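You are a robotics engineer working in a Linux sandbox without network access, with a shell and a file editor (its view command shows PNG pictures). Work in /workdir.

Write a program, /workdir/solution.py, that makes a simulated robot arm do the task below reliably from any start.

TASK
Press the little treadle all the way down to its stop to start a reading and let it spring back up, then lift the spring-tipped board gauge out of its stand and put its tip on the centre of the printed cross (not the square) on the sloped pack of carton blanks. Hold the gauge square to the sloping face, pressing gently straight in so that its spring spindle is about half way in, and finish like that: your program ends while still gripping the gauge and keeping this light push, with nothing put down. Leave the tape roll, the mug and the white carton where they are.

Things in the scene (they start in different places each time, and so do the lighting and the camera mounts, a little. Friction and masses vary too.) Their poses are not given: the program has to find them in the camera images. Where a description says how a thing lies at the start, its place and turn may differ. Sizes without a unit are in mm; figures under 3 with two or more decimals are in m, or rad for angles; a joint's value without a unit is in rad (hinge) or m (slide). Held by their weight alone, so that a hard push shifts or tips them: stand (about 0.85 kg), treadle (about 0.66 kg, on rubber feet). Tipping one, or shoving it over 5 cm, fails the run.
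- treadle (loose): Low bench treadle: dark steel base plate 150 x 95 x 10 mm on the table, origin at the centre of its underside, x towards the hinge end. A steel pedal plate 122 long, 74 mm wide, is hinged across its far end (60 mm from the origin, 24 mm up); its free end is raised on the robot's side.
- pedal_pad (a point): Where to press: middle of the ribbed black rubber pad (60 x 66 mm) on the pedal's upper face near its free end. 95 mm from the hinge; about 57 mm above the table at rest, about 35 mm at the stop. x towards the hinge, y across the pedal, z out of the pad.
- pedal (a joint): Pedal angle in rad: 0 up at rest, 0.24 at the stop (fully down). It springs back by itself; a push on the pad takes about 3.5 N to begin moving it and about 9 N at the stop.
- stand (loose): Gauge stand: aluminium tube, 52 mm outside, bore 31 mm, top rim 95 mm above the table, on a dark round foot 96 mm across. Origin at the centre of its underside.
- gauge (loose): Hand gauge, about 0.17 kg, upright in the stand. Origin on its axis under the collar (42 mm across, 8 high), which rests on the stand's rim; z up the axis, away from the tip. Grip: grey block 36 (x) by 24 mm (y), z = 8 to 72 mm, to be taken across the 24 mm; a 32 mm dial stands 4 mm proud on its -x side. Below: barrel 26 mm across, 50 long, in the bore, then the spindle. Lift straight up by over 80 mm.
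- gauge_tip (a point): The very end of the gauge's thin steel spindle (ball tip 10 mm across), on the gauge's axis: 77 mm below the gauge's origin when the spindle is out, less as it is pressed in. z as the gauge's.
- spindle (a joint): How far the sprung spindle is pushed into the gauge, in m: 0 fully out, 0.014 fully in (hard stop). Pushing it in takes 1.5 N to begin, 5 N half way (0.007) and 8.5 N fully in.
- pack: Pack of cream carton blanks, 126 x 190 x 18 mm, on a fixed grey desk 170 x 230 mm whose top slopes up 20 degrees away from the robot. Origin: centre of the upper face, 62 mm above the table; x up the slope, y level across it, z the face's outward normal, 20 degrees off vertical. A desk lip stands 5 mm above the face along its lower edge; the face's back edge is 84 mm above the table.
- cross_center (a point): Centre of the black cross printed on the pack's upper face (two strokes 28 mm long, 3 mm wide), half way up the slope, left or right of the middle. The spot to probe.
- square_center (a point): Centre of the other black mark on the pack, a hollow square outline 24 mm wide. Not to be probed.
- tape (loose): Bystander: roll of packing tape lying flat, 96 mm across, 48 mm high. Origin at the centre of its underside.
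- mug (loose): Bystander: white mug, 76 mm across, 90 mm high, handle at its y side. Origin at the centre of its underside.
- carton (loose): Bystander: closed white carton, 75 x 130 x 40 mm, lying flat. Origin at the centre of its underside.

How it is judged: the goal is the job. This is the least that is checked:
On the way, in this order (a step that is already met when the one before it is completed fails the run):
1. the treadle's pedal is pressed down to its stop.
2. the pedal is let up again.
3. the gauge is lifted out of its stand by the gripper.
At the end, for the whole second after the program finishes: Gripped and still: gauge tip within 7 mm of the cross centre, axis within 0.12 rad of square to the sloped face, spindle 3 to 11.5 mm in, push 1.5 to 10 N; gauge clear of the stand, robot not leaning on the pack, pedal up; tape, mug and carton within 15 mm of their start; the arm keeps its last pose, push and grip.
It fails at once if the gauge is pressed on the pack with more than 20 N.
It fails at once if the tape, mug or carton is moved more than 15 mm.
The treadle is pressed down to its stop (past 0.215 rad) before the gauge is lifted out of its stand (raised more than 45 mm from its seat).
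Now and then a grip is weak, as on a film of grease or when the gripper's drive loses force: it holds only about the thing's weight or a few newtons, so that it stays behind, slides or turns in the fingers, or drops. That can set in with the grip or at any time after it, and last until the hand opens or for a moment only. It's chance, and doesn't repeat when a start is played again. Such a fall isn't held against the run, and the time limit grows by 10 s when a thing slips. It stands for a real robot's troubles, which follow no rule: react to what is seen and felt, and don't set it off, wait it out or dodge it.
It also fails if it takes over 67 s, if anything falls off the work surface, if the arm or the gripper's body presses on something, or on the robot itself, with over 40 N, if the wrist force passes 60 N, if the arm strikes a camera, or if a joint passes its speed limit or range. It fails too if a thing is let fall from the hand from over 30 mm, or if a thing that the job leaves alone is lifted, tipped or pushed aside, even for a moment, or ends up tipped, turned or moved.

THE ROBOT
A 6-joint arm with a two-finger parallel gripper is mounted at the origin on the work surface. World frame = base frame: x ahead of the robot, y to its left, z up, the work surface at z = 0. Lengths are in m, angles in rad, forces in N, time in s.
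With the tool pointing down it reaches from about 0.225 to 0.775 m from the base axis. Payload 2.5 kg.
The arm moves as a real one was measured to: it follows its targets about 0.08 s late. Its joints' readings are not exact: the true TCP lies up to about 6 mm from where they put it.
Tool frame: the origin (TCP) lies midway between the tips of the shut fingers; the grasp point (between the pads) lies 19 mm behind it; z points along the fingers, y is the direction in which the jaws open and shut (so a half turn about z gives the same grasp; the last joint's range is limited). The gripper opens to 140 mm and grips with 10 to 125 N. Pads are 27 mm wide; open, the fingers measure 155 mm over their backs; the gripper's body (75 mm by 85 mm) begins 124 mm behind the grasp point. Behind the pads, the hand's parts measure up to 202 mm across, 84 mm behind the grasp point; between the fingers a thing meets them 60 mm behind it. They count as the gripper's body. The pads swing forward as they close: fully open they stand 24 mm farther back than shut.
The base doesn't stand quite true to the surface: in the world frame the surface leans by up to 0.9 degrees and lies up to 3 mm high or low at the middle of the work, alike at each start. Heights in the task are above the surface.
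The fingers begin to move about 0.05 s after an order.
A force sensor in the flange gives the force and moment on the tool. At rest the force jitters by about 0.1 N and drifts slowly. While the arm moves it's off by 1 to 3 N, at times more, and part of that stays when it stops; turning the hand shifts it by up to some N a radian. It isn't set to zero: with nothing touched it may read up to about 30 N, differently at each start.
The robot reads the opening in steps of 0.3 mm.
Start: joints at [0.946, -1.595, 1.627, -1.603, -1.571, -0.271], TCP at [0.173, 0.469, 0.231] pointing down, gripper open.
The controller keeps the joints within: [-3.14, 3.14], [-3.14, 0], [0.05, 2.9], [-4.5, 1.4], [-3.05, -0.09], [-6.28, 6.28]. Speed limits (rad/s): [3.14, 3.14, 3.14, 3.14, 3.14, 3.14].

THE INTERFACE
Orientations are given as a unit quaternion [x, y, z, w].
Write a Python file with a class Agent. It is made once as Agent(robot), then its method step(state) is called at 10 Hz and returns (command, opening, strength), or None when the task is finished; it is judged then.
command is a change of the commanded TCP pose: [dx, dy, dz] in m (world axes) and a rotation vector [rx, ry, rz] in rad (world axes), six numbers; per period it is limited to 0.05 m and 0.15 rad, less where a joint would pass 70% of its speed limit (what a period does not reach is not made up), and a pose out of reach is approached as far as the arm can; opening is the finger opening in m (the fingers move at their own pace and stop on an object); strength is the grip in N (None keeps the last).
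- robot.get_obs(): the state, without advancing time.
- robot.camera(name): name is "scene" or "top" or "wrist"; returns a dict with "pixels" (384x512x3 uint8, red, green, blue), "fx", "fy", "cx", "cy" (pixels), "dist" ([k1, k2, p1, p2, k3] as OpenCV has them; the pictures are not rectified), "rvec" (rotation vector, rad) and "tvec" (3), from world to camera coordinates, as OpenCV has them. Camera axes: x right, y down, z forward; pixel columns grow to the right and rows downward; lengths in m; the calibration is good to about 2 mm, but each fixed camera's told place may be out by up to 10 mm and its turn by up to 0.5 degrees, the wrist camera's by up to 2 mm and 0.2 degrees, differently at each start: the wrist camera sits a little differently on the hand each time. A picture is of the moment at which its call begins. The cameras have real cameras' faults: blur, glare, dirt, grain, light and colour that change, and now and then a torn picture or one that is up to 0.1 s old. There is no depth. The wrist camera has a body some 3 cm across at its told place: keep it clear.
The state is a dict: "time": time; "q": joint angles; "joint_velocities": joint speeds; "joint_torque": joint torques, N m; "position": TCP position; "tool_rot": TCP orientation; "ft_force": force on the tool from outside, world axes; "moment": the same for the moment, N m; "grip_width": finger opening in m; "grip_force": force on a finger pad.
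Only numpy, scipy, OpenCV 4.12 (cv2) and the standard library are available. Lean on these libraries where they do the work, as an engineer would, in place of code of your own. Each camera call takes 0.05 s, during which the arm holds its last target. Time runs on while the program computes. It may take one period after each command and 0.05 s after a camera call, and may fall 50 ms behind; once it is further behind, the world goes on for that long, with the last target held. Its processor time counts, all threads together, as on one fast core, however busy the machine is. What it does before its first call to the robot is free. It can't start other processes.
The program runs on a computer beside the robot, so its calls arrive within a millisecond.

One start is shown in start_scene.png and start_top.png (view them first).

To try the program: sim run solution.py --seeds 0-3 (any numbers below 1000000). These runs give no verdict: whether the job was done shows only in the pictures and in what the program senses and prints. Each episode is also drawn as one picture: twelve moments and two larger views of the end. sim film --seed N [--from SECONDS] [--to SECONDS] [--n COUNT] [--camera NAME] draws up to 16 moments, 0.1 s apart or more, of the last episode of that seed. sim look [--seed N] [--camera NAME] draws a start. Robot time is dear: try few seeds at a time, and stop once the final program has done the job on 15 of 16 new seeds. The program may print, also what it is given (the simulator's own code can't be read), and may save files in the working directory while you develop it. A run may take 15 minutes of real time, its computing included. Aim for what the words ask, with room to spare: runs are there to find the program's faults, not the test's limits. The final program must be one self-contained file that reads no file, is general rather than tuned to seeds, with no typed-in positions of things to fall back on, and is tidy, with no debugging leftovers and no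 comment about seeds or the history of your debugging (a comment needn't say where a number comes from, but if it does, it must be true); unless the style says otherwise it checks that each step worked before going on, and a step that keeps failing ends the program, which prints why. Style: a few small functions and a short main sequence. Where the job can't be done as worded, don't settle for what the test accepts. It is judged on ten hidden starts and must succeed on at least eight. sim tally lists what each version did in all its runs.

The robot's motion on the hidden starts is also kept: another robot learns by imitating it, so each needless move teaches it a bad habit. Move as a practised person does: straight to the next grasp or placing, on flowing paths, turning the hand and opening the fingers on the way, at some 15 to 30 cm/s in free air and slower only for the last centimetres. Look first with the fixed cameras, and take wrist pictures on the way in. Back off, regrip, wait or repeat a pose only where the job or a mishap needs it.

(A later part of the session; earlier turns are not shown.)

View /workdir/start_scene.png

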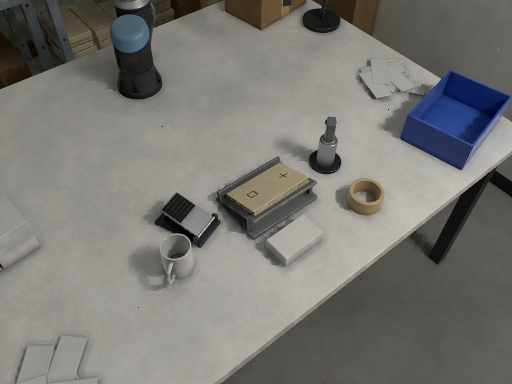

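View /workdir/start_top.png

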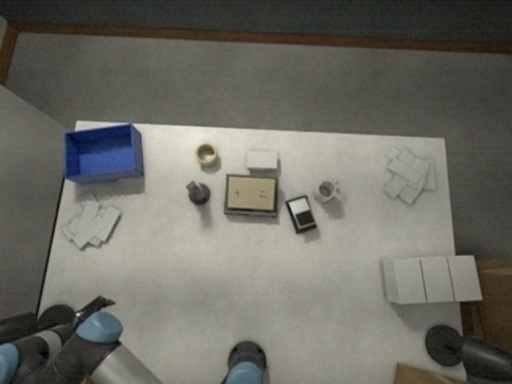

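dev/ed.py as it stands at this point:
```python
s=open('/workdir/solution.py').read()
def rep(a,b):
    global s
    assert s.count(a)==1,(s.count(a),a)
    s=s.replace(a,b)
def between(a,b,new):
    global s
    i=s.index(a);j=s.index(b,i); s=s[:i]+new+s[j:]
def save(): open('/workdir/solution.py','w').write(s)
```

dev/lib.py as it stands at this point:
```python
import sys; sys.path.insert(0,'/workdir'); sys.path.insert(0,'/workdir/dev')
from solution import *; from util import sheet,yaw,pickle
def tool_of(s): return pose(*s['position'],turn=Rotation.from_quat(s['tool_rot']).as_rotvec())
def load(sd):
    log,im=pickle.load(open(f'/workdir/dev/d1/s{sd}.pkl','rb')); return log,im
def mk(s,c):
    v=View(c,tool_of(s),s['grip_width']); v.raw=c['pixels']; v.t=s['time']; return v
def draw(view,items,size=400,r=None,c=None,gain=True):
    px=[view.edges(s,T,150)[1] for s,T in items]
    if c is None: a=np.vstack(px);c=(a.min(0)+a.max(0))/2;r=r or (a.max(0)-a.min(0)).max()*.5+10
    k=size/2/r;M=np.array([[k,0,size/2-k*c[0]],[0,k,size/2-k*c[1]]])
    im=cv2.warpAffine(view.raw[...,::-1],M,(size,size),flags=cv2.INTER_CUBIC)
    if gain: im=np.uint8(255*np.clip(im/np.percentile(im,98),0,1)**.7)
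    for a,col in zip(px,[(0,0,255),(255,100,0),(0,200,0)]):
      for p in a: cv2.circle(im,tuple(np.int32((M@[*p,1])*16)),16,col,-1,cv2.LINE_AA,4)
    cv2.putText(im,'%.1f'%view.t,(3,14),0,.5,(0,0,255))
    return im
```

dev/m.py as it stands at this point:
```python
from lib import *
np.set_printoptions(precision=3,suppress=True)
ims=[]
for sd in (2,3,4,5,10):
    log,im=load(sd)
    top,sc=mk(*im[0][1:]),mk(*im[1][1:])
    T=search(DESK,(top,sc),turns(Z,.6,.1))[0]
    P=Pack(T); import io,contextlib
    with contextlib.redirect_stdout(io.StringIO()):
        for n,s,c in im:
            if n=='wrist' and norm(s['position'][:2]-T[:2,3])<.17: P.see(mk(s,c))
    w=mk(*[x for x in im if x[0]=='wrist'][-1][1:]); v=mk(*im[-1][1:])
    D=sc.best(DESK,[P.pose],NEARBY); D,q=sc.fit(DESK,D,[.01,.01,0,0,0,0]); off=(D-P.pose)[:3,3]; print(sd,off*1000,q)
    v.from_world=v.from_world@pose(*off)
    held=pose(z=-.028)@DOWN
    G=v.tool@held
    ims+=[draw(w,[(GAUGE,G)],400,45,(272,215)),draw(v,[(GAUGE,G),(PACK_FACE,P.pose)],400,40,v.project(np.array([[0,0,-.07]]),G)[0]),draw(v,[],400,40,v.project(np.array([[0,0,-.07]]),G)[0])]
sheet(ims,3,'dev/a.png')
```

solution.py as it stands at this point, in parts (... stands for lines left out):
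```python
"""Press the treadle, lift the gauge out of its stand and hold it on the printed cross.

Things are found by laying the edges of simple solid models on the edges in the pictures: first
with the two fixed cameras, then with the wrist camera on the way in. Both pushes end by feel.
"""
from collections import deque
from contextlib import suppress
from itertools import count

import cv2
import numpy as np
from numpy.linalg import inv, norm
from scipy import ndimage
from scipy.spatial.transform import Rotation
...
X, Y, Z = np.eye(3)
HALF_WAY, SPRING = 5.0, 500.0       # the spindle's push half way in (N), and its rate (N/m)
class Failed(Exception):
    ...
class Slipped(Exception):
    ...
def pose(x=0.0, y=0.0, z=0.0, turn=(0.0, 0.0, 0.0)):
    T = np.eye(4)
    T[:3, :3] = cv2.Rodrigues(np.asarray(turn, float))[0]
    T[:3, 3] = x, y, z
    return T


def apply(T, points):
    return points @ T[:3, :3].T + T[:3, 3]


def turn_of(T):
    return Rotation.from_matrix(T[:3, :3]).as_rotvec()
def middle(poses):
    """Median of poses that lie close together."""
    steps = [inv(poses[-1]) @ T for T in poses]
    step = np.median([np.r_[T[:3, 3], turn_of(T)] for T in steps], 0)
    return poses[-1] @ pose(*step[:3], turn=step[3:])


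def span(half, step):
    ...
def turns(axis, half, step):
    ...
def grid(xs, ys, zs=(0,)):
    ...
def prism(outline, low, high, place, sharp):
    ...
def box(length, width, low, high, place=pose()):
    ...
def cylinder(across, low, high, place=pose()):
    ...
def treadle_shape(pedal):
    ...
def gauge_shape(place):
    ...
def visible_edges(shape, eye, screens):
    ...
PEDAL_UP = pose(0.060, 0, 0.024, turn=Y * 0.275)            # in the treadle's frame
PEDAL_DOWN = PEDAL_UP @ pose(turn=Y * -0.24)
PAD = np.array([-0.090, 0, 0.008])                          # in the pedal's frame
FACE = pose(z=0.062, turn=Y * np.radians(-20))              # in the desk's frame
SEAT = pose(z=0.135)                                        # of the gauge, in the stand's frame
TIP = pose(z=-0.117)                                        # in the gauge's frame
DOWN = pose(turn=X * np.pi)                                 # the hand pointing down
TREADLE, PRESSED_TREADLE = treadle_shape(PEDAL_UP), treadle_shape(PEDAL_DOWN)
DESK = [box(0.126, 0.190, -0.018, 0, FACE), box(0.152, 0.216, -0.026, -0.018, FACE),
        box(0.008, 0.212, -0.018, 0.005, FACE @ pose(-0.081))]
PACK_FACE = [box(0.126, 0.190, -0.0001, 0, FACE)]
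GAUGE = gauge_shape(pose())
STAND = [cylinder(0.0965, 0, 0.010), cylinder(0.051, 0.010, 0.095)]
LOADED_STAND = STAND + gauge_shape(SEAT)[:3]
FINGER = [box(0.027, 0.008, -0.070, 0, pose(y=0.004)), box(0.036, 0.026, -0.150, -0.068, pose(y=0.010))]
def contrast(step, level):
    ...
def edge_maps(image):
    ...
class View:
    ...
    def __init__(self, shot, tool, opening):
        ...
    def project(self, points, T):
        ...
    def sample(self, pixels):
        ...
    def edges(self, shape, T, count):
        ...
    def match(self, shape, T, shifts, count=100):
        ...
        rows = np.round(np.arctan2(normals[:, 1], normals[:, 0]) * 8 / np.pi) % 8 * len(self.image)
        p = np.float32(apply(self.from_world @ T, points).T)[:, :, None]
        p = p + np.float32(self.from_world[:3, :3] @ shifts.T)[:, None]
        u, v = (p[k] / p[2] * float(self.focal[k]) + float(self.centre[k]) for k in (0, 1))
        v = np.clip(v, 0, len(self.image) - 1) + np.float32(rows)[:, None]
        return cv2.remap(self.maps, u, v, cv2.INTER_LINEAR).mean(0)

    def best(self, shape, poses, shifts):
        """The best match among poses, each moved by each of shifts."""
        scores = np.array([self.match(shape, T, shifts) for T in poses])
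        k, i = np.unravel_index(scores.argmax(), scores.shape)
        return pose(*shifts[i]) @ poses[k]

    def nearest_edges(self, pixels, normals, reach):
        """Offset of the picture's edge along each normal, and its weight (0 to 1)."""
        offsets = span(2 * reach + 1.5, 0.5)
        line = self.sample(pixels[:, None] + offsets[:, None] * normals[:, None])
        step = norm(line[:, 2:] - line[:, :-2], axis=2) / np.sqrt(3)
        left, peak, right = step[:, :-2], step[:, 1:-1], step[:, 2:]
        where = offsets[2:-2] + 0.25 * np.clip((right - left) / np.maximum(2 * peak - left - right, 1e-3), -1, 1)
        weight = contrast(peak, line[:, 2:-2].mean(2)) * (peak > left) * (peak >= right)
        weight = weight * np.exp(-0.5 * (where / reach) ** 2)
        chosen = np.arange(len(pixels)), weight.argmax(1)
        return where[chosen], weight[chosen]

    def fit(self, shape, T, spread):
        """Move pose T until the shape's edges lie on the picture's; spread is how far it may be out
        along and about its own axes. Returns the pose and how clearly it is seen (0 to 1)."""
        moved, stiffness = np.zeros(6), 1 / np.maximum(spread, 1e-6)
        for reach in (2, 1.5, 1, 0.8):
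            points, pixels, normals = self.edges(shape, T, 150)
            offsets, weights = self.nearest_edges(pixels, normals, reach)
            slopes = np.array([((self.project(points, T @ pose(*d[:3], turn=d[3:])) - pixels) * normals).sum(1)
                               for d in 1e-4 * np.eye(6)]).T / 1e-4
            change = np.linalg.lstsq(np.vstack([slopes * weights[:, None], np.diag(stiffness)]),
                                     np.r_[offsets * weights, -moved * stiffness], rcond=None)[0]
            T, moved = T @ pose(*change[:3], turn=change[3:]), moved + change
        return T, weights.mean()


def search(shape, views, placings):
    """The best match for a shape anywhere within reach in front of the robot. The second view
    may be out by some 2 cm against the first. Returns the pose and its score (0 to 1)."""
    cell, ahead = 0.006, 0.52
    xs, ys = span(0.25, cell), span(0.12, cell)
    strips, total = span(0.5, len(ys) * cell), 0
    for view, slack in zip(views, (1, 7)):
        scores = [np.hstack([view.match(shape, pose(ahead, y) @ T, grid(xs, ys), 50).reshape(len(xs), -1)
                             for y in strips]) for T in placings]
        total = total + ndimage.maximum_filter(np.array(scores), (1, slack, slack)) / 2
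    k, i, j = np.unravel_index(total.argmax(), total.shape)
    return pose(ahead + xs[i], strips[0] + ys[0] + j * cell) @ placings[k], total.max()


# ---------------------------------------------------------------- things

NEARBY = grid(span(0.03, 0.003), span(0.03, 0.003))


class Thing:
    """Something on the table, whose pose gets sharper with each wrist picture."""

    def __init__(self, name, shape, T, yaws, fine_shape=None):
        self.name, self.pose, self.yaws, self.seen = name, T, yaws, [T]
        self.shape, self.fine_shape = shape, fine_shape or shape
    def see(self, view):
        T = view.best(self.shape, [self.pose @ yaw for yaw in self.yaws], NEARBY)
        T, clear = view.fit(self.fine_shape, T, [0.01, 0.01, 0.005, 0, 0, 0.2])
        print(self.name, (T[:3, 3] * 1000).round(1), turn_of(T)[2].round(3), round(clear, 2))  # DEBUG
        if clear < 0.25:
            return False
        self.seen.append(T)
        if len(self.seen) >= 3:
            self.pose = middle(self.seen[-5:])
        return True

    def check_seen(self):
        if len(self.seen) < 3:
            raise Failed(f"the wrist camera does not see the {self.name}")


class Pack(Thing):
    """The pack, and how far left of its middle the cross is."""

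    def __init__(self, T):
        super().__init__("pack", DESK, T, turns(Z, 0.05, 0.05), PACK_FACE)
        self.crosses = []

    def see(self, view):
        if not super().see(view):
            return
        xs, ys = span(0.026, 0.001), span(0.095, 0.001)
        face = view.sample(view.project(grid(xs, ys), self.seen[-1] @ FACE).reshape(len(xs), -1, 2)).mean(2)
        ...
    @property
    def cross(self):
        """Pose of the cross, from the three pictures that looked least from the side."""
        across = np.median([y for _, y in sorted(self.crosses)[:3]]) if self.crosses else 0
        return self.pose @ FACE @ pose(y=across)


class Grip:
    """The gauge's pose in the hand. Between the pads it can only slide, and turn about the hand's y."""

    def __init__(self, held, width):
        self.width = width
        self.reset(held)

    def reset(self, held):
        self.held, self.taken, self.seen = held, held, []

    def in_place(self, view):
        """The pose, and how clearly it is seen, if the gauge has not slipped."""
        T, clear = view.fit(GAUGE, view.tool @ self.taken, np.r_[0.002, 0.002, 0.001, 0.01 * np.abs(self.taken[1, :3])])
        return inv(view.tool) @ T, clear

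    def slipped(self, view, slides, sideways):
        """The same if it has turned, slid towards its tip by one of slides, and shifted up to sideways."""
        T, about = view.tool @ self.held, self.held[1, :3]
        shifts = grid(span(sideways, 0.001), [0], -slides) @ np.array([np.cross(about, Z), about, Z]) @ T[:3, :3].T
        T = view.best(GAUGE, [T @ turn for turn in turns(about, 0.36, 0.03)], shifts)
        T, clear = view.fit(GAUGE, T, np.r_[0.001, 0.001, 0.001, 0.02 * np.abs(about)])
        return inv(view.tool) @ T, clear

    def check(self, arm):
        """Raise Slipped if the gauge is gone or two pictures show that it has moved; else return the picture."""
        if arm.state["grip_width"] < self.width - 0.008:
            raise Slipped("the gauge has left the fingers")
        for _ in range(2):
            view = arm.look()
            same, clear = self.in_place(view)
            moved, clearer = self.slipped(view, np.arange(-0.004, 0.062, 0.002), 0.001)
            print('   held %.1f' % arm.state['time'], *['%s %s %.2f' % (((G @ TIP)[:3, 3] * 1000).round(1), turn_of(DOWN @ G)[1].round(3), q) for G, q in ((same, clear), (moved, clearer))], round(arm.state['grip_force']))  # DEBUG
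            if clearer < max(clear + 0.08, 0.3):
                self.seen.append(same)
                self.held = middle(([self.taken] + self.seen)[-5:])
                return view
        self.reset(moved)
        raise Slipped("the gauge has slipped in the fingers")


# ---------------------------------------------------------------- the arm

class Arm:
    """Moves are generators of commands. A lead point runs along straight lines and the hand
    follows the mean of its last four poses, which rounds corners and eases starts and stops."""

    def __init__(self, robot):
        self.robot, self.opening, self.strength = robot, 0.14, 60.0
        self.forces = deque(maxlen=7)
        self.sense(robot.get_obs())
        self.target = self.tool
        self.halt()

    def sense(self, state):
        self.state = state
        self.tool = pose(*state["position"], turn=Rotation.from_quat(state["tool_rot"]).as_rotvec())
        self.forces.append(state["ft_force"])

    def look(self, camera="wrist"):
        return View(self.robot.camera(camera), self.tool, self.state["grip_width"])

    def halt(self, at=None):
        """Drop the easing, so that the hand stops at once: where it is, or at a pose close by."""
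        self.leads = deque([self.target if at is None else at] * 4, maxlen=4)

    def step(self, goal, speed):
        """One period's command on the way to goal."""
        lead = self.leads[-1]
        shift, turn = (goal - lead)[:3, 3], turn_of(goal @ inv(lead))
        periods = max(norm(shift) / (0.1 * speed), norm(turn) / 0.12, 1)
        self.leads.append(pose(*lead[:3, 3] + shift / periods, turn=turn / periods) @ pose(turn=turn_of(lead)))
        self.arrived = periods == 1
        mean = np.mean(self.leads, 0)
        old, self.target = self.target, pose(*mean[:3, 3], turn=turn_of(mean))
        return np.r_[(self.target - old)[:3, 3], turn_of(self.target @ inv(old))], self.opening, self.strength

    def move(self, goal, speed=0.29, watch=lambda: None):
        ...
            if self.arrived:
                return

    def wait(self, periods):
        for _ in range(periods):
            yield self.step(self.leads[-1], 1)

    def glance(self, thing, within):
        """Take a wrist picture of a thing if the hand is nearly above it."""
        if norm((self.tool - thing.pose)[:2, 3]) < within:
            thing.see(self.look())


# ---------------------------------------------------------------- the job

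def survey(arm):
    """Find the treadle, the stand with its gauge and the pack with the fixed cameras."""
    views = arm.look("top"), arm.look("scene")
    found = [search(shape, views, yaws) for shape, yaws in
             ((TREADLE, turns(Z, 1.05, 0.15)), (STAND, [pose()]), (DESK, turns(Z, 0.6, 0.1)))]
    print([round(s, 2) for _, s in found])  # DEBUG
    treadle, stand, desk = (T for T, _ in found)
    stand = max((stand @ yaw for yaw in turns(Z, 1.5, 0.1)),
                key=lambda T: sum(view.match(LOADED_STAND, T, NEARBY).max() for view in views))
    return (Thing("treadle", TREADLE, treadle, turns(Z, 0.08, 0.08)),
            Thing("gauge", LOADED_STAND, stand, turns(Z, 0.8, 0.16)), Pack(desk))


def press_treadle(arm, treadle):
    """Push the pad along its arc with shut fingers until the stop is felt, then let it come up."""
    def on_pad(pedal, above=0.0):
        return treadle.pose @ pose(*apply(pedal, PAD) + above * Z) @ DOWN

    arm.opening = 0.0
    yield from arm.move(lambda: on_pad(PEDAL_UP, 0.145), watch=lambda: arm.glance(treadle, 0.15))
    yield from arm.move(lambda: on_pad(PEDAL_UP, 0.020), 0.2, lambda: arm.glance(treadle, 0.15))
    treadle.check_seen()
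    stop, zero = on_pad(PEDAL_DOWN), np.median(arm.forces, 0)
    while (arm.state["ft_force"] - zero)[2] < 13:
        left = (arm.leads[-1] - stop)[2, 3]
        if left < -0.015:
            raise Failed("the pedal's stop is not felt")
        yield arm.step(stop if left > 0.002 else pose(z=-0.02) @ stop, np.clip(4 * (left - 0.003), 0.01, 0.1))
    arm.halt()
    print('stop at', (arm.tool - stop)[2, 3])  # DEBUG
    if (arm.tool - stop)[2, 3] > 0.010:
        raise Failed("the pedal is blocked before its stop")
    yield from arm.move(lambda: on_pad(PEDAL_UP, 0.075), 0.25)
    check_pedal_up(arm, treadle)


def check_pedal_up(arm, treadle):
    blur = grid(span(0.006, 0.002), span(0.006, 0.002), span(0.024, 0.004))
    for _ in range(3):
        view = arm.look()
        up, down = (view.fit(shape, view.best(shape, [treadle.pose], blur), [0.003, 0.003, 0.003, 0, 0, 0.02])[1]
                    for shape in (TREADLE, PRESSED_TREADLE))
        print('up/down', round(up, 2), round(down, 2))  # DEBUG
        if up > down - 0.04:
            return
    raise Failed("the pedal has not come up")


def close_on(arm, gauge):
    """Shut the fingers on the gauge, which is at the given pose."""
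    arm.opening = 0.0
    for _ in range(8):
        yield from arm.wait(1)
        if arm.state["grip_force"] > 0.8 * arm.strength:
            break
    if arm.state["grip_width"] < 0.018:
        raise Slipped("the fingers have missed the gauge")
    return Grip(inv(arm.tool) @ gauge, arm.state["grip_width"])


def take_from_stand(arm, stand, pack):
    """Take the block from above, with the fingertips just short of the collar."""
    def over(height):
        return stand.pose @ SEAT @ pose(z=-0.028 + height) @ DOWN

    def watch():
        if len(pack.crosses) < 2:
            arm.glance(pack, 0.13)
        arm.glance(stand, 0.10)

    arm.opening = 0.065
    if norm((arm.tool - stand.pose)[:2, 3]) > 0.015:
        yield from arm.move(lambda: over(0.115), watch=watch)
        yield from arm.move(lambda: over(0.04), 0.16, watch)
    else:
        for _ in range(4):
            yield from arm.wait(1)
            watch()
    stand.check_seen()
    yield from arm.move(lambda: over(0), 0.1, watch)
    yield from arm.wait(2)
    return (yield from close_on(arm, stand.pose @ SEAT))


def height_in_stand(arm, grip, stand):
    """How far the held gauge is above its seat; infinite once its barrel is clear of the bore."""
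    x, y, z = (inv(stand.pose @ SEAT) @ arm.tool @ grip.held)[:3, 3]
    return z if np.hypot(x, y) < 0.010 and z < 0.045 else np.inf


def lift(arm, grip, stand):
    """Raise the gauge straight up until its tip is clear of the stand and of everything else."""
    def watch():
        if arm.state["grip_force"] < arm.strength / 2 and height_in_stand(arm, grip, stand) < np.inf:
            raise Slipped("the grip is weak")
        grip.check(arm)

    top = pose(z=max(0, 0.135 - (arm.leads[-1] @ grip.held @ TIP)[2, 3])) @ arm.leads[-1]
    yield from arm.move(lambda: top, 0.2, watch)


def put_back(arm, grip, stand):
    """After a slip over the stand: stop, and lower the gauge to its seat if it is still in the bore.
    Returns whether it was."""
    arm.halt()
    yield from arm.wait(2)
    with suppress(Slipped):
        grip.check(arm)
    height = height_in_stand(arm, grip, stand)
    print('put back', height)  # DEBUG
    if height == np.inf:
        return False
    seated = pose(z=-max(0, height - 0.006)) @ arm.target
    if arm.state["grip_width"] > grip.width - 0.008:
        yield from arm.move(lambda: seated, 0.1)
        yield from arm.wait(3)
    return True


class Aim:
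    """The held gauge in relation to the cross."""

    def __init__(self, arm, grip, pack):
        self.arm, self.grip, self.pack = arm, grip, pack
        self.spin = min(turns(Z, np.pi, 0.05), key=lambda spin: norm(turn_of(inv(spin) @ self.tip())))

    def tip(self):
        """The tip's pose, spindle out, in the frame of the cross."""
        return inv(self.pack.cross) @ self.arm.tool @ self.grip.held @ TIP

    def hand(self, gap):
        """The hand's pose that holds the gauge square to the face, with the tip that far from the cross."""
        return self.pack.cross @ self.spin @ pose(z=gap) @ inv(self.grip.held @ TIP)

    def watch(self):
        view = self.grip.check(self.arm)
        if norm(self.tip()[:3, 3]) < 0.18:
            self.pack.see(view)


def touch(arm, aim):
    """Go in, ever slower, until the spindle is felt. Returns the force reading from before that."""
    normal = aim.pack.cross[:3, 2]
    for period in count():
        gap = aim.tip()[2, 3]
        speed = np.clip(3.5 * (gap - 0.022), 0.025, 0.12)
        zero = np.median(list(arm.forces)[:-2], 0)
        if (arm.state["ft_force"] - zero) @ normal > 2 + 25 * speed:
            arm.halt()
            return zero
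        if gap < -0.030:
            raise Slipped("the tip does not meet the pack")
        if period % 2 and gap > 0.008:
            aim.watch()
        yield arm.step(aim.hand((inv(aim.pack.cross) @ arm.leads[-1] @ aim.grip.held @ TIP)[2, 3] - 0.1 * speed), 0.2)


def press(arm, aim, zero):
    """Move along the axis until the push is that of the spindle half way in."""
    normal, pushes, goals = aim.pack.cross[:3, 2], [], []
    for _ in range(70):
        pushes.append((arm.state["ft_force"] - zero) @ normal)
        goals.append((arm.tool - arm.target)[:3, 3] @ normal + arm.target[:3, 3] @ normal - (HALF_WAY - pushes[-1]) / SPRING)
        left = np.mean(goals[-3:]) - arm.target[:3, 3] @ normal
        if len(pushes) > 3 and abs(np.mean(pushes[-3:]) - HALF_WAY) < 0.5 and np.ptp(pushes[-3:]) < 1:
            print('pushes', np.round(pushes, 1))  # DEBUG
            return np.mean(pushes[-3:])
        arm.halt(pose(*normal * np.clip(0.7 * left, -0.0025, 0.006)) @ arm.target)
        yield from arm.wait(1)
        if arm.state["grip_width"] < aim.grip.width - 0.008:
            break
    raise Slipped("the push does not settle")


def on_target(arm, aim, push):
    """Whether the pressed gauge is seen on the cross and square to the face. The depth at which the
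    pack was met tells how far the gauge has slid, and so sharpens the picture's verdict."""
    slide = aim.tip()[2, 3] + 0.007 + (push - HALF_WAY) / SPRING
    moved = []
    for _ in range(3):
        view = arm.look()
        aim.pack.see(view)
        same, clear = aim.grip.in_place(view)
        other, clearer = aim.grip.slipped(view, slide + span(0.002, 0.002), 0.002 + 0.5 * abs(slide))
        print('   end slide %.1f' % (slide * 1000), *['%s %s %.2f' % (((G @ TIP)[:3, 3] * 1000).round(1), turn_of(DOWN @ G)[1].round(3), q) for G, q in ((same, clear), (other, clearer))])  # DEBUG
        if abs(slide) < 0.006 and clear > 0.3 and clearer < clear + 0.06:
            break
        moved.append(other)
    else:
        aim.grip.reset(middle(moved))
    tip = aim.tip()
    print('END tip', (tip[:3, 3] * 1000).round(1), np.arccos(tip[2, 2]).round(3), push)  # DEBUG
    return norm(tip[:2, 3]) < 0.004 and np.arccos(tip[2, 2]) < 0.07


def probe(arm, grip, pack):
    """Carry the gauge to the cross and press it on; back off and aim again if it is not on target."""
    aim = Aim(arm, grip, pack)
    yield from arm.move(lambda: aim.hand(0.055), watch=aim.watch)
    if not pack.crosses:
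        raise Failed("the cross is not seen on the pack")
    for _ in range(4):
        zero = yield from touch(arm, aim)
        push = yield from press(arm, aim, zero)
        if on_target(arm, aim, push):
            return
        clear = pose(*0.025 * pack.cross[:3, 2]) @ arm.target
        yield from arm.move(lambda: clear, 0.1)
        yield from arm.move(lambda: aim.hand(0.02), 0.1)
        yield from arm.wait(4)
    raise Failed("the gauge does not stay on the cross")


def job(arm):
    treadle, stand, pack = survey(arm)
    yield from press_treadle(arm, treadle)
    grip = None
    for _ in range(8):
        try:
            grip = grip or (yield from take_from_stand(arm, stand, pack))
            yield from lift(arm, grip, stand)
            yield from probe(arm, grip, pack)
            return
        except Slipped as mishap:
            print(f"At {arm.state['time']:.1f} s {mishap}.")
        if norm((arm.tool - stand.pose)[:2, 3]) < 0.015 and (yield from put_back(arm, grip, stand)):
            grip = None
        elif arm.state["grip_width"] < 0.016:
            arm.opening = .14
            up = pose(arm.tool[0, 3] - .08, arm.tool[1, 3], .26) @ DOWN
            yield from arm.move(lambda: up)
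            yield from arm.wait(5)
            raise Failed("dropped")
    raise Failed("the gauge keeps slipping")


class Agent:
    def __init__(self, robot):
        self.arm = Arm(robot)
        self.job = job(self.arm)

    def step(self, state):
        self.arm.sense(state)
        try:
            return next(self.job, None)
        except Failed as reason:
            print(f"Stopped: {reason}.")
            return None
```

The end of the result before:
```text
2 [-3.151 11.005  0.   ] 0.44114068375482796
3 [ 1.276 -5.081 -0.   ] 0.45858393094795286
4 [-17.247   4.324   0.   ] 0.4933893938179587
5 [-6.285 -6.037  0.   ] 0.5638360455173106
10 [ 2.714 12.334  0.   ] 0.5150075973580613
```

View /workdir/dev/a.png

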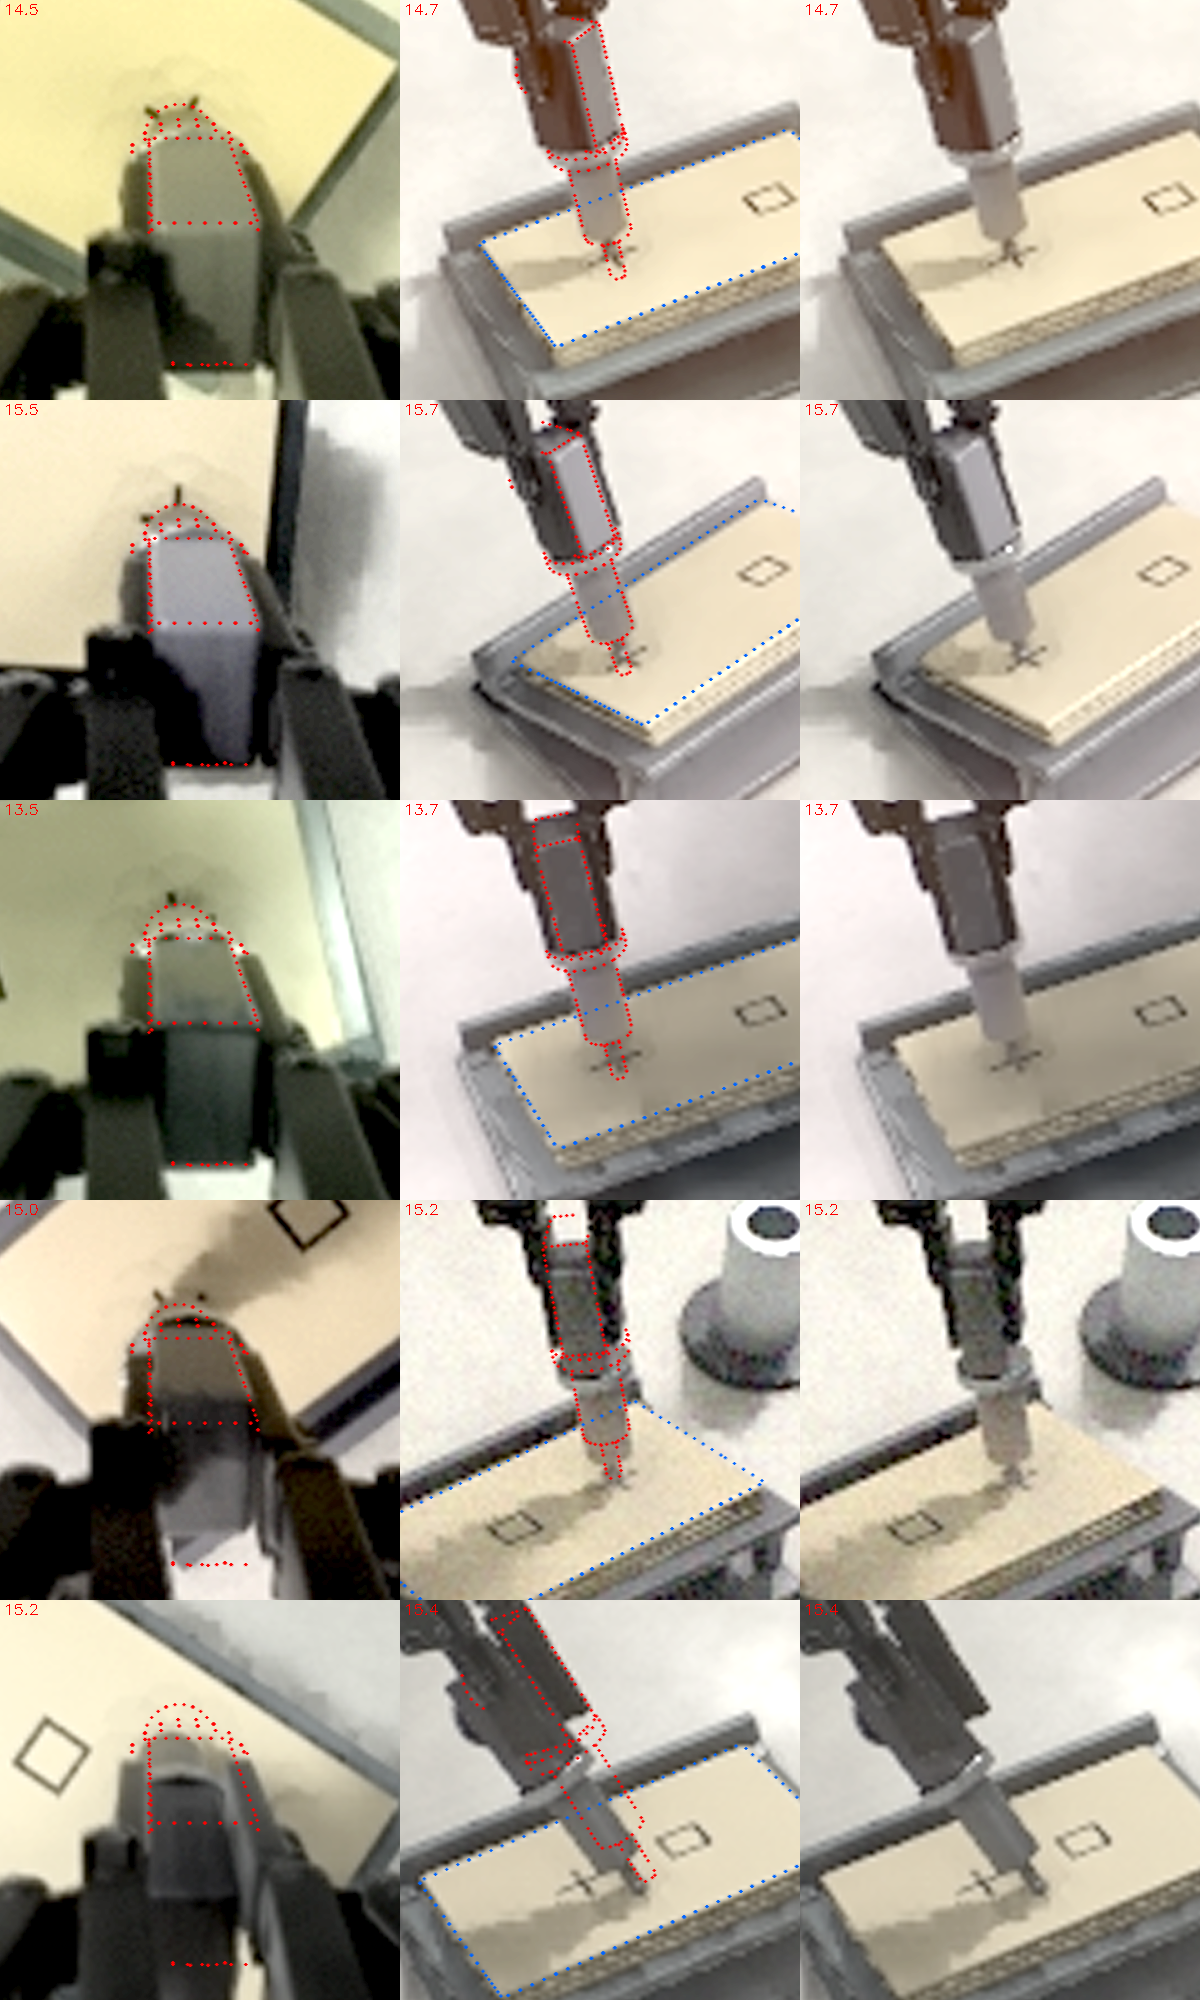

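```bash
cd /workdir/dev; python3 - <<'E'
from ed import *
between('    def best(self','    def nearest_edges','')
between('    def fit(self','def search(','''    def residuals(self, shape, T, reach):
        """Weighted offsets of a shape's edges, how small moves of T change them, and the mean weight."""
        points, pixels, normals = self.edges(shape, T, 150)
        offsets, weights = self.nearest_edges(pixels, normals, reach)
        slopes = [((self.project(points, T @ twist(d)) - pixels) * normals).sum(1) / 1e-4 for d in 1e-4 * np.eye(6)]
        return offsets * weights, (slopes * weights).T, weights.mean()


def best(views, shape, poses, shifts):
    """The best match for a shape among poses, each moved by each of shifts."""
    scores = np.array([sum(view.match(shape, T, shifts) for view in views) for T in poses])
    k, i = np.unravel_index(scores.argmax(), scores.shape)
    return pose(*shifts[i]) @ poses[k]


def fit(views, shape, T, spread):
    """Move pose T until the shape's edges lie on the pictures'; spread is how far it may be out
    along and about its own axes. Returns the pose and how clearly it is seen (0 to 1)."""
    moved, stiffness = np.zeros(6), 1 / np.maximum(spread, 1e-6)
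    for reach in (2, 1.5, 1, 0.8):
        offsets, slopes, clear = zip(*(view.residuals(shape, T, reach) for view in views))
        change = np.linalg.lstsq(np.vstack([*slopes, np.diag(stiffness)]),
                                 np.concatenate([*offsets, -moved * stiffness]), rcond=None)[0]
        T, moved = T @ twist(change), moved + change
    return T, np.mean(clear)


''')
rep('def search(shape, views, placings):','def search(views, shape, placings):')
rep('''def apply(T, points):''','''def twist(move):
    return pose(*move[:3], turn=move[3:])


def apply(T, points):''')
rep('''    step = np.median([np.r_[T[:3, 3], turn_of(T)] for T in steps], 0)
    return poses[-1] @ pose(*step[:3], turn=step[3:])''','''    return poses[-1] @ twist(np.median([np.r_[T[:3, 3], turn_of(T)] for T in steps], 0))''')
rep("T = view.best(self.shape, [self.pose @ yaw for yaw in self.yaws], NEARBY)","T = best([view], self.shape, [self.pose @ yaw for yaw in self.yaws], NEARBY)")
rep("view.fit(self.fine_shape, T,","fit([view], self.fine_shape, T,")
rep('''    def __init__(self, T):
        super().__init__("pack", DESK, T, turns(Z, 0.05, 0.05), PACK_FACE)
        self.crosses = []
''','''    def __init__(self, T, scene):
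        super().__init__("pack", DESK, T, turns(Z, 0.05, 0.05), PACK_FACE)
        self.crosses = []
        self.in_scene = fit([scene], DESK, best([scene], DESK, [T @ yaw for yaw in self.yaws], NEARBY), ON_TABLE)[0]

    def align(self, scene):
        """Shift a view of the scene camera so that it agrees with the wrist camera about the pack."""
        scene.from_world = scene.from_world @ pose(*(self.in_scene - self.pose)[:3, 3])
        return scene
''')
rep("[0.01, 0.01, 0.005, 0, 0, 0.2])","ON_TABLE)")
rep("NEARBY = grid(span(0.03, 0.003), span(0.03, 0.003))\n","NEARBY = grid(span(0.03, 0.003), span(0.03, 0.003))\nON_TABLE = [0.01, 0.01, 0.005, 0, 0, 0.2]\n")
between('class Grip:','# ---------------------------------------------------------------- the arm','''class Grip:
    """The gauge's pose in the hand. Between the pads it can only slide, and turn about the hand's y."""

    def __init__(self, arm, held):
        self.arm, self.width = arm, arm.width
        self.reset(held)

    def reset(self, held):
        self.held, self.seen = held, [held]

    @property
    def empty(self):
        return self.arm.width < self.width - 0.008

    def in_place(self, views):
        """The pose, and how clearly it is seen, if the gauge has not slipped."""
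        held = self.seen[0]
        T, clear = fit(views, GAUGE, views[0].tool @ held, np.r_[0.002, 0.002, 0.001, 0.01 * np.abs(held[1, :3])])
        return inv(views[0].tool) @ T, clear

    def slipped(self, views, sideways):
        """The same if it has turned, slid along its axis and shifted by up to sideways."""
        T, about = views[0].tool @ self.held, self.held[1, :3]
        shifts = grid(span(sideways, 0.0015), [0], span(0.064, 0.002)) @ np.array([np.cross(about, Z), about, Z])
        shifts = shifts[apply(self.held, shifts)[:, 2] > -0.045] @ T[:3, :3].T
        T = best(views, GAUGE, [T @ turn for turn in turns(about, 0.4, 0.04)], shifts)
        T, clear = fit(views, GAUGE, T, np.r_[0.002, 0.002, 0.002, 0.03 * np.abs(about)])
        return inv(views[0].tool) @ T, clear

    def feel(self):
        if self.empty:
            raise Slipped("the gauge has left the fingers")

    def watch(self):
        """Take and return a wrist picture; raise Slipped if it and the next show that the gauge has moved."""
        self.feel()
        for _ in range(2):
            view = self.arm.look()
            same, clear = self.in_place([view])
            moved, clearer = self.slipped([view], 0)
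            print('   held %.1f' % self.arm.state['time'], *['%s %s %.2f' % (((G @ TIP)[:3, 3] * 1000).round(1), turn_of(DOWN @ G)[1].round(3), q) for G, q in ((same, clear), (moved, clearer))], round(self.arm.state['grip_force']))  # DEBUG
            if clear > max(clearer - 0.08, 0.27):
                self.seen.append(same)
                self.held = middle(self.seen[-5:])
                return view
        raise Slipped("the gauge has moved in the fingers")

    def locate(self, pack):
        """With the hand at rest, find the gauge in it from two sides. One picture that shows it
        in place is enough; a new pose is the median of three."""
        moved = []
        for _ in range(3):
            views = [self.arm.look(), pack.align(self.arm.look("scene"))]
            (same, clear), (other, clearer) = self.in_place(views), self.slipped(views, 0.027)
            print('   locate', *['%s %s %.2f' % (((G @ TIP)[:3, 3] * 1000).round(1), turn_of(DOWN @ G)[1].round(3), q) for G, q in ((same, clear), (other, clearer))])  # DEBUG
            if clear > max(clearer - 0.04, 0.3) and not moved:
                return
            moved.append(other if clearer > clear else same)
        self.reset(middle(moved))


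''')
rep('''        self.forces.append(state["ft_force"])
''','''        self.force, self.width = state["ft_force"], state["grip_width"]
        self.forces.append(self.force)
''')
rep('self.tool, self.state["grip_width"])','self.tool, self.width)')
rep('''    def glance(self''','''    def stop(self):
        """Come to rest, and go on from where the hand really is."""
        self.halt()
        yield from self.wait(3)
        self.target = self.tool
        self.halt()

    def glance(self''')
between('def survey','class Agent','''def survey(arm):
    """Find the treadle, the stand with its gauge and the pack with the fixed cameras."""
    views = [arm.look("top"), arm.look("scene")]
    found = []
    for name, shape, yaws in (("treadle", TREADLE, turns(Z, 1.05, 0.15)), ("stand", STAND, [pose()]),
                              ("pack", DESK, turns(Z, 0.6, 0.1))):
        T, score = search(views, shape, yaws)
        print(name, 'score', round(score, 2))  # DEBUG
        if score < 0.22:
            raise Failed(f"the fixed cameras do not show the {name}")
        found.append(T)
    treadle, stand, desk = found
    stand = max((stand @ yaw for yaw in turns(Z, 1.5, 0.1)),
                key=lambda T: sum(view.match(LOADED_STAND, T, NEARBY).max() for view in views))
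    return (Thing("treadle", TREADLE, treadle, turns(Z, 0.08, 0.08)),
            Thing("gauge", LOADED_STAND, stand, turns(Z, 0.8, 0.16)), Pack(desk, views[1]))


def press_treadle(arm, treadle):
    """Push the pad along its arc with shut fingers until the stop is felt, then let it come up."""
    def on_pad(pedal, above=0.0):
        return treadle.pose @ pose(*apply(pedal, PAD) + above * Z) @ DOWN

    arm.opening = 0.0
    yield from arm.move(lambda: on_pad(PEDAL_UP, 0.145), watch=lambda: arm.glance(treadle, 0.15))
    yield from arm.move(lambda: on_pad(PEDAL_UP, 0.020), 0.2, lambda: arm.glance(treadle, 0.15))
    treadle.check_seen()
    stop, zero = on_pad(PEDAL_DOWN), np.median(arm.forces, 0)
    while (arm.force - zero)[2] < 13:
        left = (arm.lead - stop)[2, 3]
        if left < -0.015:
            raise Failed("the pedal's stop is not felt")
        yield arm.step(stop if left > 0.002 else pose(z=-0.02) @ stop, np.clip(4 * (left - 0.003), 0.01, 0.1))
    arm.halt()
    print('stop at', (arm.tool - stop)[2, 3])  # DEBUG
    if (arm.tool - stop)[2, 3] > 0.010:
        raise Failed("the pedal is blocked before its stop")
    yield from arm.move(lambda: on_pad(PEDAL_UP, 0.075), 0.25)
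    check_pedal_up(arm, treadle)


def check_pedal_up(arm, treadle):
    shifts = grid(span(0.006, 0.002), span(0.006, 0.002), span(0.024, 0.004))
    for _ in range(3):
        views = [arm.look()]
        up, down = (fit(views, shape, best(views, shape, [treadle.pose], shifts), ON_TABLE)[1]
                    for shape in (TREADLE, PRESSED_TREADLE))
        print('up/down', round(up, 2), round(down, 2))  # DEBUG
        if up > down - 0.04:
            return
    raise Failed("the pedal has not come up")


def close_on(arm, gauge):
    """Shut the fingers on the gauge, which is at the given pose."""
    yield from arm.wait(2)
    arm.opening = 0.0
    for _ in range(8):
        yield from arm.wait(1)
        if arm.state["grip_force"] > 0.8 * arm.strength:
            break
    if arm.width < 0.018:
        raise Slipped("the fingers have missed the gauge")
    return Grip(arm, inv(arm.tool) @ gauge)


def take_from_stand(arm, stand, pack):
    """Take the block from above, with the fingertips just short of the collar."""
    def over(height):
        return stand.pose @ SEAT @ pose(z=-0.028 + height) @ DOWN

    def watch():
        if len(pack.crosses) < 2:
            arm.glance(pack, 0.13)
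        arm.glance(stand, 0.10)

    arm.opening = 0.065
    if arm.distance(stand) > OVER_STAND:
        yield from arm.move(lambda: over(0.115), watch=watch)
        yield from arm.move(lambda: over(0.04), 0.16, watch)
    else:
        yield from arm.wait(2)
        for _ in range(3):
            yield from arm.wait(1)
            watch()
    stand.check_seen()
    yield from arm.move(lambda: over(0), 0.1, watch)
    return (yield from close_on(arm, stand.pose @ SEAT))


def find_fallen(arm, pack, around, yaws, shifts):
    """The pose of the gauge lying on the table, on any of its four sides, near a pose whose x points to the tip."""
    views = [arm.look(), pack.align(arm.look("scene"))]
    sides = [pose(turn=Y * (0.08 - np.pi / 2)) @ pose(turn=Z * k * np.pi / 2) for k in range(4)]
    T = best(views, GAUGE, [around @ yaw @ side for yaw in yaws for side in sides], shifts)
    T, clear = fit(views, GAUGE, T, [0.004, 0.004, 0.004, 0.1, 0.1, 0])
    print('fallen', (T[:3, 3] * 1000).round(1), T[:3, 2].round(2), T[2, :2].round(2), clear)  # DEBUG
    if clear < 0.3:
        raise Failed("the fallen gauge is not seen lying on the table")
    return T


def strain(hand):
    """Zero where the wrist of a hand at this pose is well within the arm's reach."""
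    reach = norm(apply(hand, -0.36 * Z)[:2])
    return 20 * max(0, reach - 0.70, 0.26 - reach)


def take_from_table(arm, stand, pack):
    """Find the fallen gauge and take its block, the hand leaning towards the tip as far as the arm allows."""
    arm.opening = 0.14
    x, y = arm.tool[:2, 3]
    yield from arm.move(lambda: pose(z=0.2 - min(0.2, arm.tool[2, 3])) @ arm.tool, 0.2) if False else ()
    yield from arm.move(lambda: pose(max(x - 0.14, 0.28), y, 0.24) @ DOWN)
    yield from arm.wait(5)
    around = pose(x - 0.06, y, pack.pose[2, 3] + 0.019)
    gauge = find_fallen(arm, pack, around, turns(Z, np.pi, 0.17), grid(span(0.22, 0.006), span(0.22, 0.006)))

    def heading():
        return pose(*gauge[:3, 3], turn=Z * np.arctan2(-gauge[1, 2], -gauge[0, 2]))

    def hand(lean, back):
        return heading() @ pose(0.008, 0, 0.0135 * np.sin(lean) - 0.012, turn=-Y * lean) @ pose(z=back) @ DOWN

    lean = min(np.linspace(0.8, 0, 9), key=lambda lean: strain(hand(lean, 0.08)))
    arm.opening = 0.07
    yield from arm.move(lambda: pose(z=0.06) @ hand(lean, 0.08))
    yield from arm.move(lambda: hand(lean, 0.06), 0.2)
    yield from arm.wait(3)
    yield from arm.stop()
    gauge = find_fallen(arm, pack, heading(), turns(Z, 0.1, 0.05), grid(span(0.01, 0.002), span(0.01, 0.002)))
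    yield from arm.move(lambda: hand(lean, 0), 0.08)
    return (yield from close_on(arm, gauge))


def height_in_stand(arm, grip, stand):
    """How far the held gauge is above its seat; infinite once its barrel is clear of the bore."""
    x, y, z = (inv(stand.pose @ SEAT) @ arm.tool @ grip.held)[:3, 3]
    return z if np.hypot(x, y) < OVER_STAND and z < 0.045 else np.inf


def lift(arm, grip, stand):
    """Raise the gauge straight up until its tip is clear of the stand and of everything else."""
    def watch():
        if arm.state["grip_force"] < arm.strength / 2 and height_in_stand(arm, grip, stand) < np.inf:
            raise Slipped("the grip is weak")
        grip.watch()

    top = pose(z=max(0, 0.135 - (arm.lead @ grip.held @ TIP)[2, 3])) @ arm.lead
    yield from arm.move(lambda: top, 0.2, watch)


class Aim:
    """The held gauge in relation to the cross."""

    def __init__(self, arm, grip, pack):
        self.arm, self.grip, self.pack = arm, grip, pack
        self.spin = min(turns(Z, np.pi, 0.05), key=self.effort)

    def effort(self, spin):
        hand = self.pack.cross @ spin @ inv(self.grip.held @ TIP)
        return norm(turn_of(inv(hand) @ self.arm.tool)) + strain(hand)

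    def tip(self, hand):
        """The tip's pose, spindle out, in the frame of the cross."""
        return inv(self.pack.cross) @ hand @ self.grip.held @ TIP

    def hand(self, gap):
        """The hand's pose that holds the gauge square to the face, with the tip that far from the cross."""
        return self.pack.cross @ self.spin @ pose(z=gap) @ inv(self.grip.held @ TIP)

    def watch(self):
        view = self.grip.watch()
        if norm(self.tip(view.tool)[:3, 3]) < 0.18:
            self.pack.see(view)

    def on_target(self):
        tip = self.tip(self.arm.tool)
        print('END tip', (tip[:3, 3] * 1000).round(1), np.arccos(tip[2, 2]).round(3))  # DEBUG
        return norm(tip[:2, 3]) < 0.004 and abs(tip[2, 3] + 0.007) < 0.008 and np.arccos(tip[2, 2]) < 0.07


def touch(arm, aim):
    """Go in, ever slower, until the spindle is felt. Returns the force reading from before that."""
    for period in count():
        gap = aim.tip(arm.tool)[2, 3]
        speed = np.clip(3.5 * (gap - 0.022), 0.025, 0.12)
        zero = np.median(list(arm.forces)[:-2], 0)
        if (arm.force - zero) @ aim.pack.cross[:3, 2] > 2 + 25 * speed:
            arm.halt()
            return zero
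        if gap < -0.020 or period > 60:
            raise Slipped("the tip does not meet the pack")
        aim.grip.feel()
        if period % 2 and gap > 0.008:
            aim.watch()
        yield arm.step(aim.hand(aim.tip(arm.lead)[2, 3] - 0.1 * speed), 0.2)


def press(arm, aim, zero):
    """Move along the axis until the push is that of the spindle half way in."""
    normal, pushes, goals = aim.pack.cross[:3, 2], [], []
    for _ in range(70):
        aim.grip.feel()
        pushes.append((arm.force - zero) @ normal)
        goals.append(arm.tool[:3, 3] @ normal - (HALF_WAY - pushes[-1]) / SPRING)
        if len(pushes) > 3 and abs(np.mean(pushes[-3:]) - HALF_WAY) < 0.5 and np.ptp(pushes[-3:]) < 1:
            print('pushes', np.round(pushes, 1))  # DEBUG
            return
        left = np.mean(goals[-3:]) - arm.target[:3, 3] @ normal
        arm.halt(pose(*normal * np.clip(0.7 * left, -0.0025, 0.006)) @ arm.target)
        yield from arm.wait(1)
    raise Slipped("the push does not settle")


def probe(arm, grip, pack):
    """Carry the gauge to the cross and press it on; back off and aim again if it is not on target."""
    aim = Aim(arm, grip, pack)
    yield from arm.move(lambda: aim.hand(0.055), watch=aim.watch)
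    if not pack.crosses:
        raise Failed("the cross is not seen on the pack")
    for _ in range(4):
        zero = yield from touch(arm, aim)
        yield from press(arm, aim, zero)
        grip.locate(pack)
        yield from arm.wait(1)
        print('final push', (arm.force - zero) @ pack.cross[:3, 2])  # DEBUG
        if aim.on_target() and abs((arm.force - zero) @ pack.cross[:3, 2] - HALF_WAY) < 1.2:
            return
        yield from arm.stop()
        clear = pose(*0.025 * pack.cross[:3, 2]) @ arm.target
        yield from arm.move(lambda: clear, 0.1)
        yield from arm.move(lambda: aim.hand(0.02), 0.1)
        yield from arm.wait(4)
    raise Failed("the gauge does not stay on the cross")


def recover(arm, grip, stand, pack):
    """Stop after a slip and see where the gauge is. Returns the grip to go on with, or else how to get one."""
    yield from arm.stop()
    if grip is None:
        return None, take_from_table
    if grip.empty:
        return None, take_from_stand if arm.distance(stand) < OVER_STAND else take_from_table
    grip.locate(pack)
    height = height_in_stand(arm, grip, stand)
    print('height', height)  # DEBUG
    if height == np.inf:
        return grip, None
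    seated = pose(z=-max(0, height - 0.006)) @ arm.target
    yield from arm.move(lambda: seated, 0.1)
    yield from arm.wait(3)
    return None, take_from_stand


def job(arm):
    treadle, stand, pack = survey(arm)
    yield from press_treadle(arm, treadle)
    grip, take = None, take_from_stand
    for _ in range(8):
        try:
            grip = grip or (yield from take(arm, stand, pack))
            yield from lift(arm, grip, stand)
            yield from probe(arm, grip, pack)
            return
        except Slipped as mishap:
            print(f"At {arm.state['time']:.1f} s {mishap}.")
        grip, take = yield from recover(arm, grip, stand, pack)
    raise Failed("the gauge keeps slipping")


''')
rep("    yield from arm.move(lambda: pose(z=0.2 - min(0.2, arm.tool[2, 3])) @ arm.tool, 0.2) if False else ()\n","    raised = pose(z=max(0, 0.16 - arm.tool[2, 3])) @ arm.tool\n    yield from arm.move(lambda: raised)\n")
rep('''        if norm((self.tool - thing.pose)[:2, 3]) < within:
''','''        if self.distance(thing) < within:
''')
rep('''    def glance(self''','''    def distance(self, thing):
        return norm((self.tool - thing.pose)[:2, 3])

    def glance(self''')
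rep('''    def halt(self''','''    @property
    def lead(self):
        return self.leads[-1]

    def halt(self''')
rep("        lead = self.leads[-1]\n","        lead = self.lead\n")
rep("self.step(self.leads[-1], 1)","self.step(self.lead, 1)")
rep("from contextlib import suppress\n","")
rep("(N/m)\n","(N/m)\nOVER_STAND = 0.015                  # this close to the stand's axis the hand counts as over it\n")
save()
E
cd ..; cat > dev/m.py <<'E'
from lib import *
import io,contextlib,time
np.set_printoptions(precision=3,suppress=True)
class A: width=.023
for sd in (2,3,4,5,10):
    log,im=load(sd)
    top,sc=mk(*im[0][1:]),mk(*im[1][1:])
    P=Pack(search((top,sc),DESK,turns(Z,.6,.1))[0],sc)
    with contextlib.redirect_stdout(io.StringIO()):
        for n,s,c in im:
            if n=='wrist' and norm(s['position'][:2]-P.pose[:2,3])<.17: P.see(mk(s,c))
    g=Grip(A,pose(z=-.028)@DOWN)
    for k in (1,2,3):
        vs=[mk(*[x for x in im if x[0]=='wrist'][-k][1:]),P.align(mk(*im[-k][1:]))];vs[0].tool=vs[1].tool if k==1 else vs[0].tool
        if k>1 and norm((vs[0].tool-vs[1].tool)[:3,3])>.001: vs[0]=mk(*[x for x in im if x[0]=='wrist'][-1][1:])
        t=time.process_time();r=[g.in_place(vs),g.slipped(vs,.027)]
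        print(sd,*['%s %.3f %.2f |'%((G@TIP)[:3,3]*1000,turn_of(DOWN@G)[1],q) for G,q in r],(inv(P.cross)@vs[0].tool@r[1][0]@TIP)[:3,3]*1000,'%.2f'%(time.process_time()-t))
E
python3 dev/m.py
```

```text
2 [-0.887  0.608 87.729] -0.003 0.53 | [-0.869  0.657 87.035] -0.001 0.54 | [ -0.471  -1.102 -10.06 ] 0.15
2 [-0.931  0.529 87.79 ] -0.003 0.53 | [-0.794  0.64  87.042] -0.001 0.54 | [ -0.438  -1.082 -10.077] 0.16
2 [-0.883  0.555 87.781] -0.003 0.53 | [-0.813  0.63  87.033] -0.001 0.54 | [ -0.445  -1.096 -10.053] 0.16
3 [ 0.6    0.037 88.246] -0.008 0.54 | [ 1.17   0.064 87.744] -0.011 0.55 | [-1.512 -0.895 -7.181] 0.15
3 [ 0.524  0.039 88.304] -0.007 0.54 | [ 1.084  0.065 87.733] -0.010 0.55 | [-1.566 -0.885 -7.174] 0.16
3 [ 0.564  0.051 88.269] -0.008 0.54 | [ 1.128  0.069 87.727] -0.010 0.55 | [-1.52  -0.886 -7.153] 0.15
4 [-1.034  0.84  88.098] 0.003 0.54 | [-3.407  0.737 87.42 ] 0.023 0.53 | [-3.106  0.021 -6.262] 0.15
4 [-0.932  0.788 88.071] 0.002 0.54 | [-3.616  0.751 87.469] 0.024 0.53 | [-3.31   0.072 -6.271] 0.15
4 [-1.002  0.863 88.124] 0.003 0.54 | [-2.602  0.759 87.325] 0.017 0.53 | [-2.311 -0.18  -6.136] 0.15
5 [ 2.347  0.156 88.897] -0.008 0.41 | [ -2.208   0.31  103.016] 0.018 0.52 | [ -1.5     1.496 -10.241] 0.15
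5 [ 2.419  0.14  88.676] -0.007 0.38 | [ -2.741   0.521 102.749] 0.024 0.51 | [ -2.046   1.664 -10.006] 0.15
5 [ 2.396  0.132 88.799] -0.008 0.41 | [ -2.302   0.322 103.022] 0.018 0.53 | [ -1.589   1.533 -10.255] 0.15
10 [-0.646 -0.138 88.751] 0.000 0.27 | [-12.693  -1.131 104.793] -0.080 0.59 | [33.316 21.646 -5.556] 0.16
10 [-1.518 -0.602 88.659] 0.002 0.27 | [-12.726  -1.099 104.71 ] -0.079 0.58 | [33.299 21.597 -5.6  ] 0.16
10 [-0.733 -0.213 88.75 ] 0.001 0.27 | [-12.702  -1.148 104.798] -0.080 0.59 | [33.31  21.63  -5.614] 0.15
```

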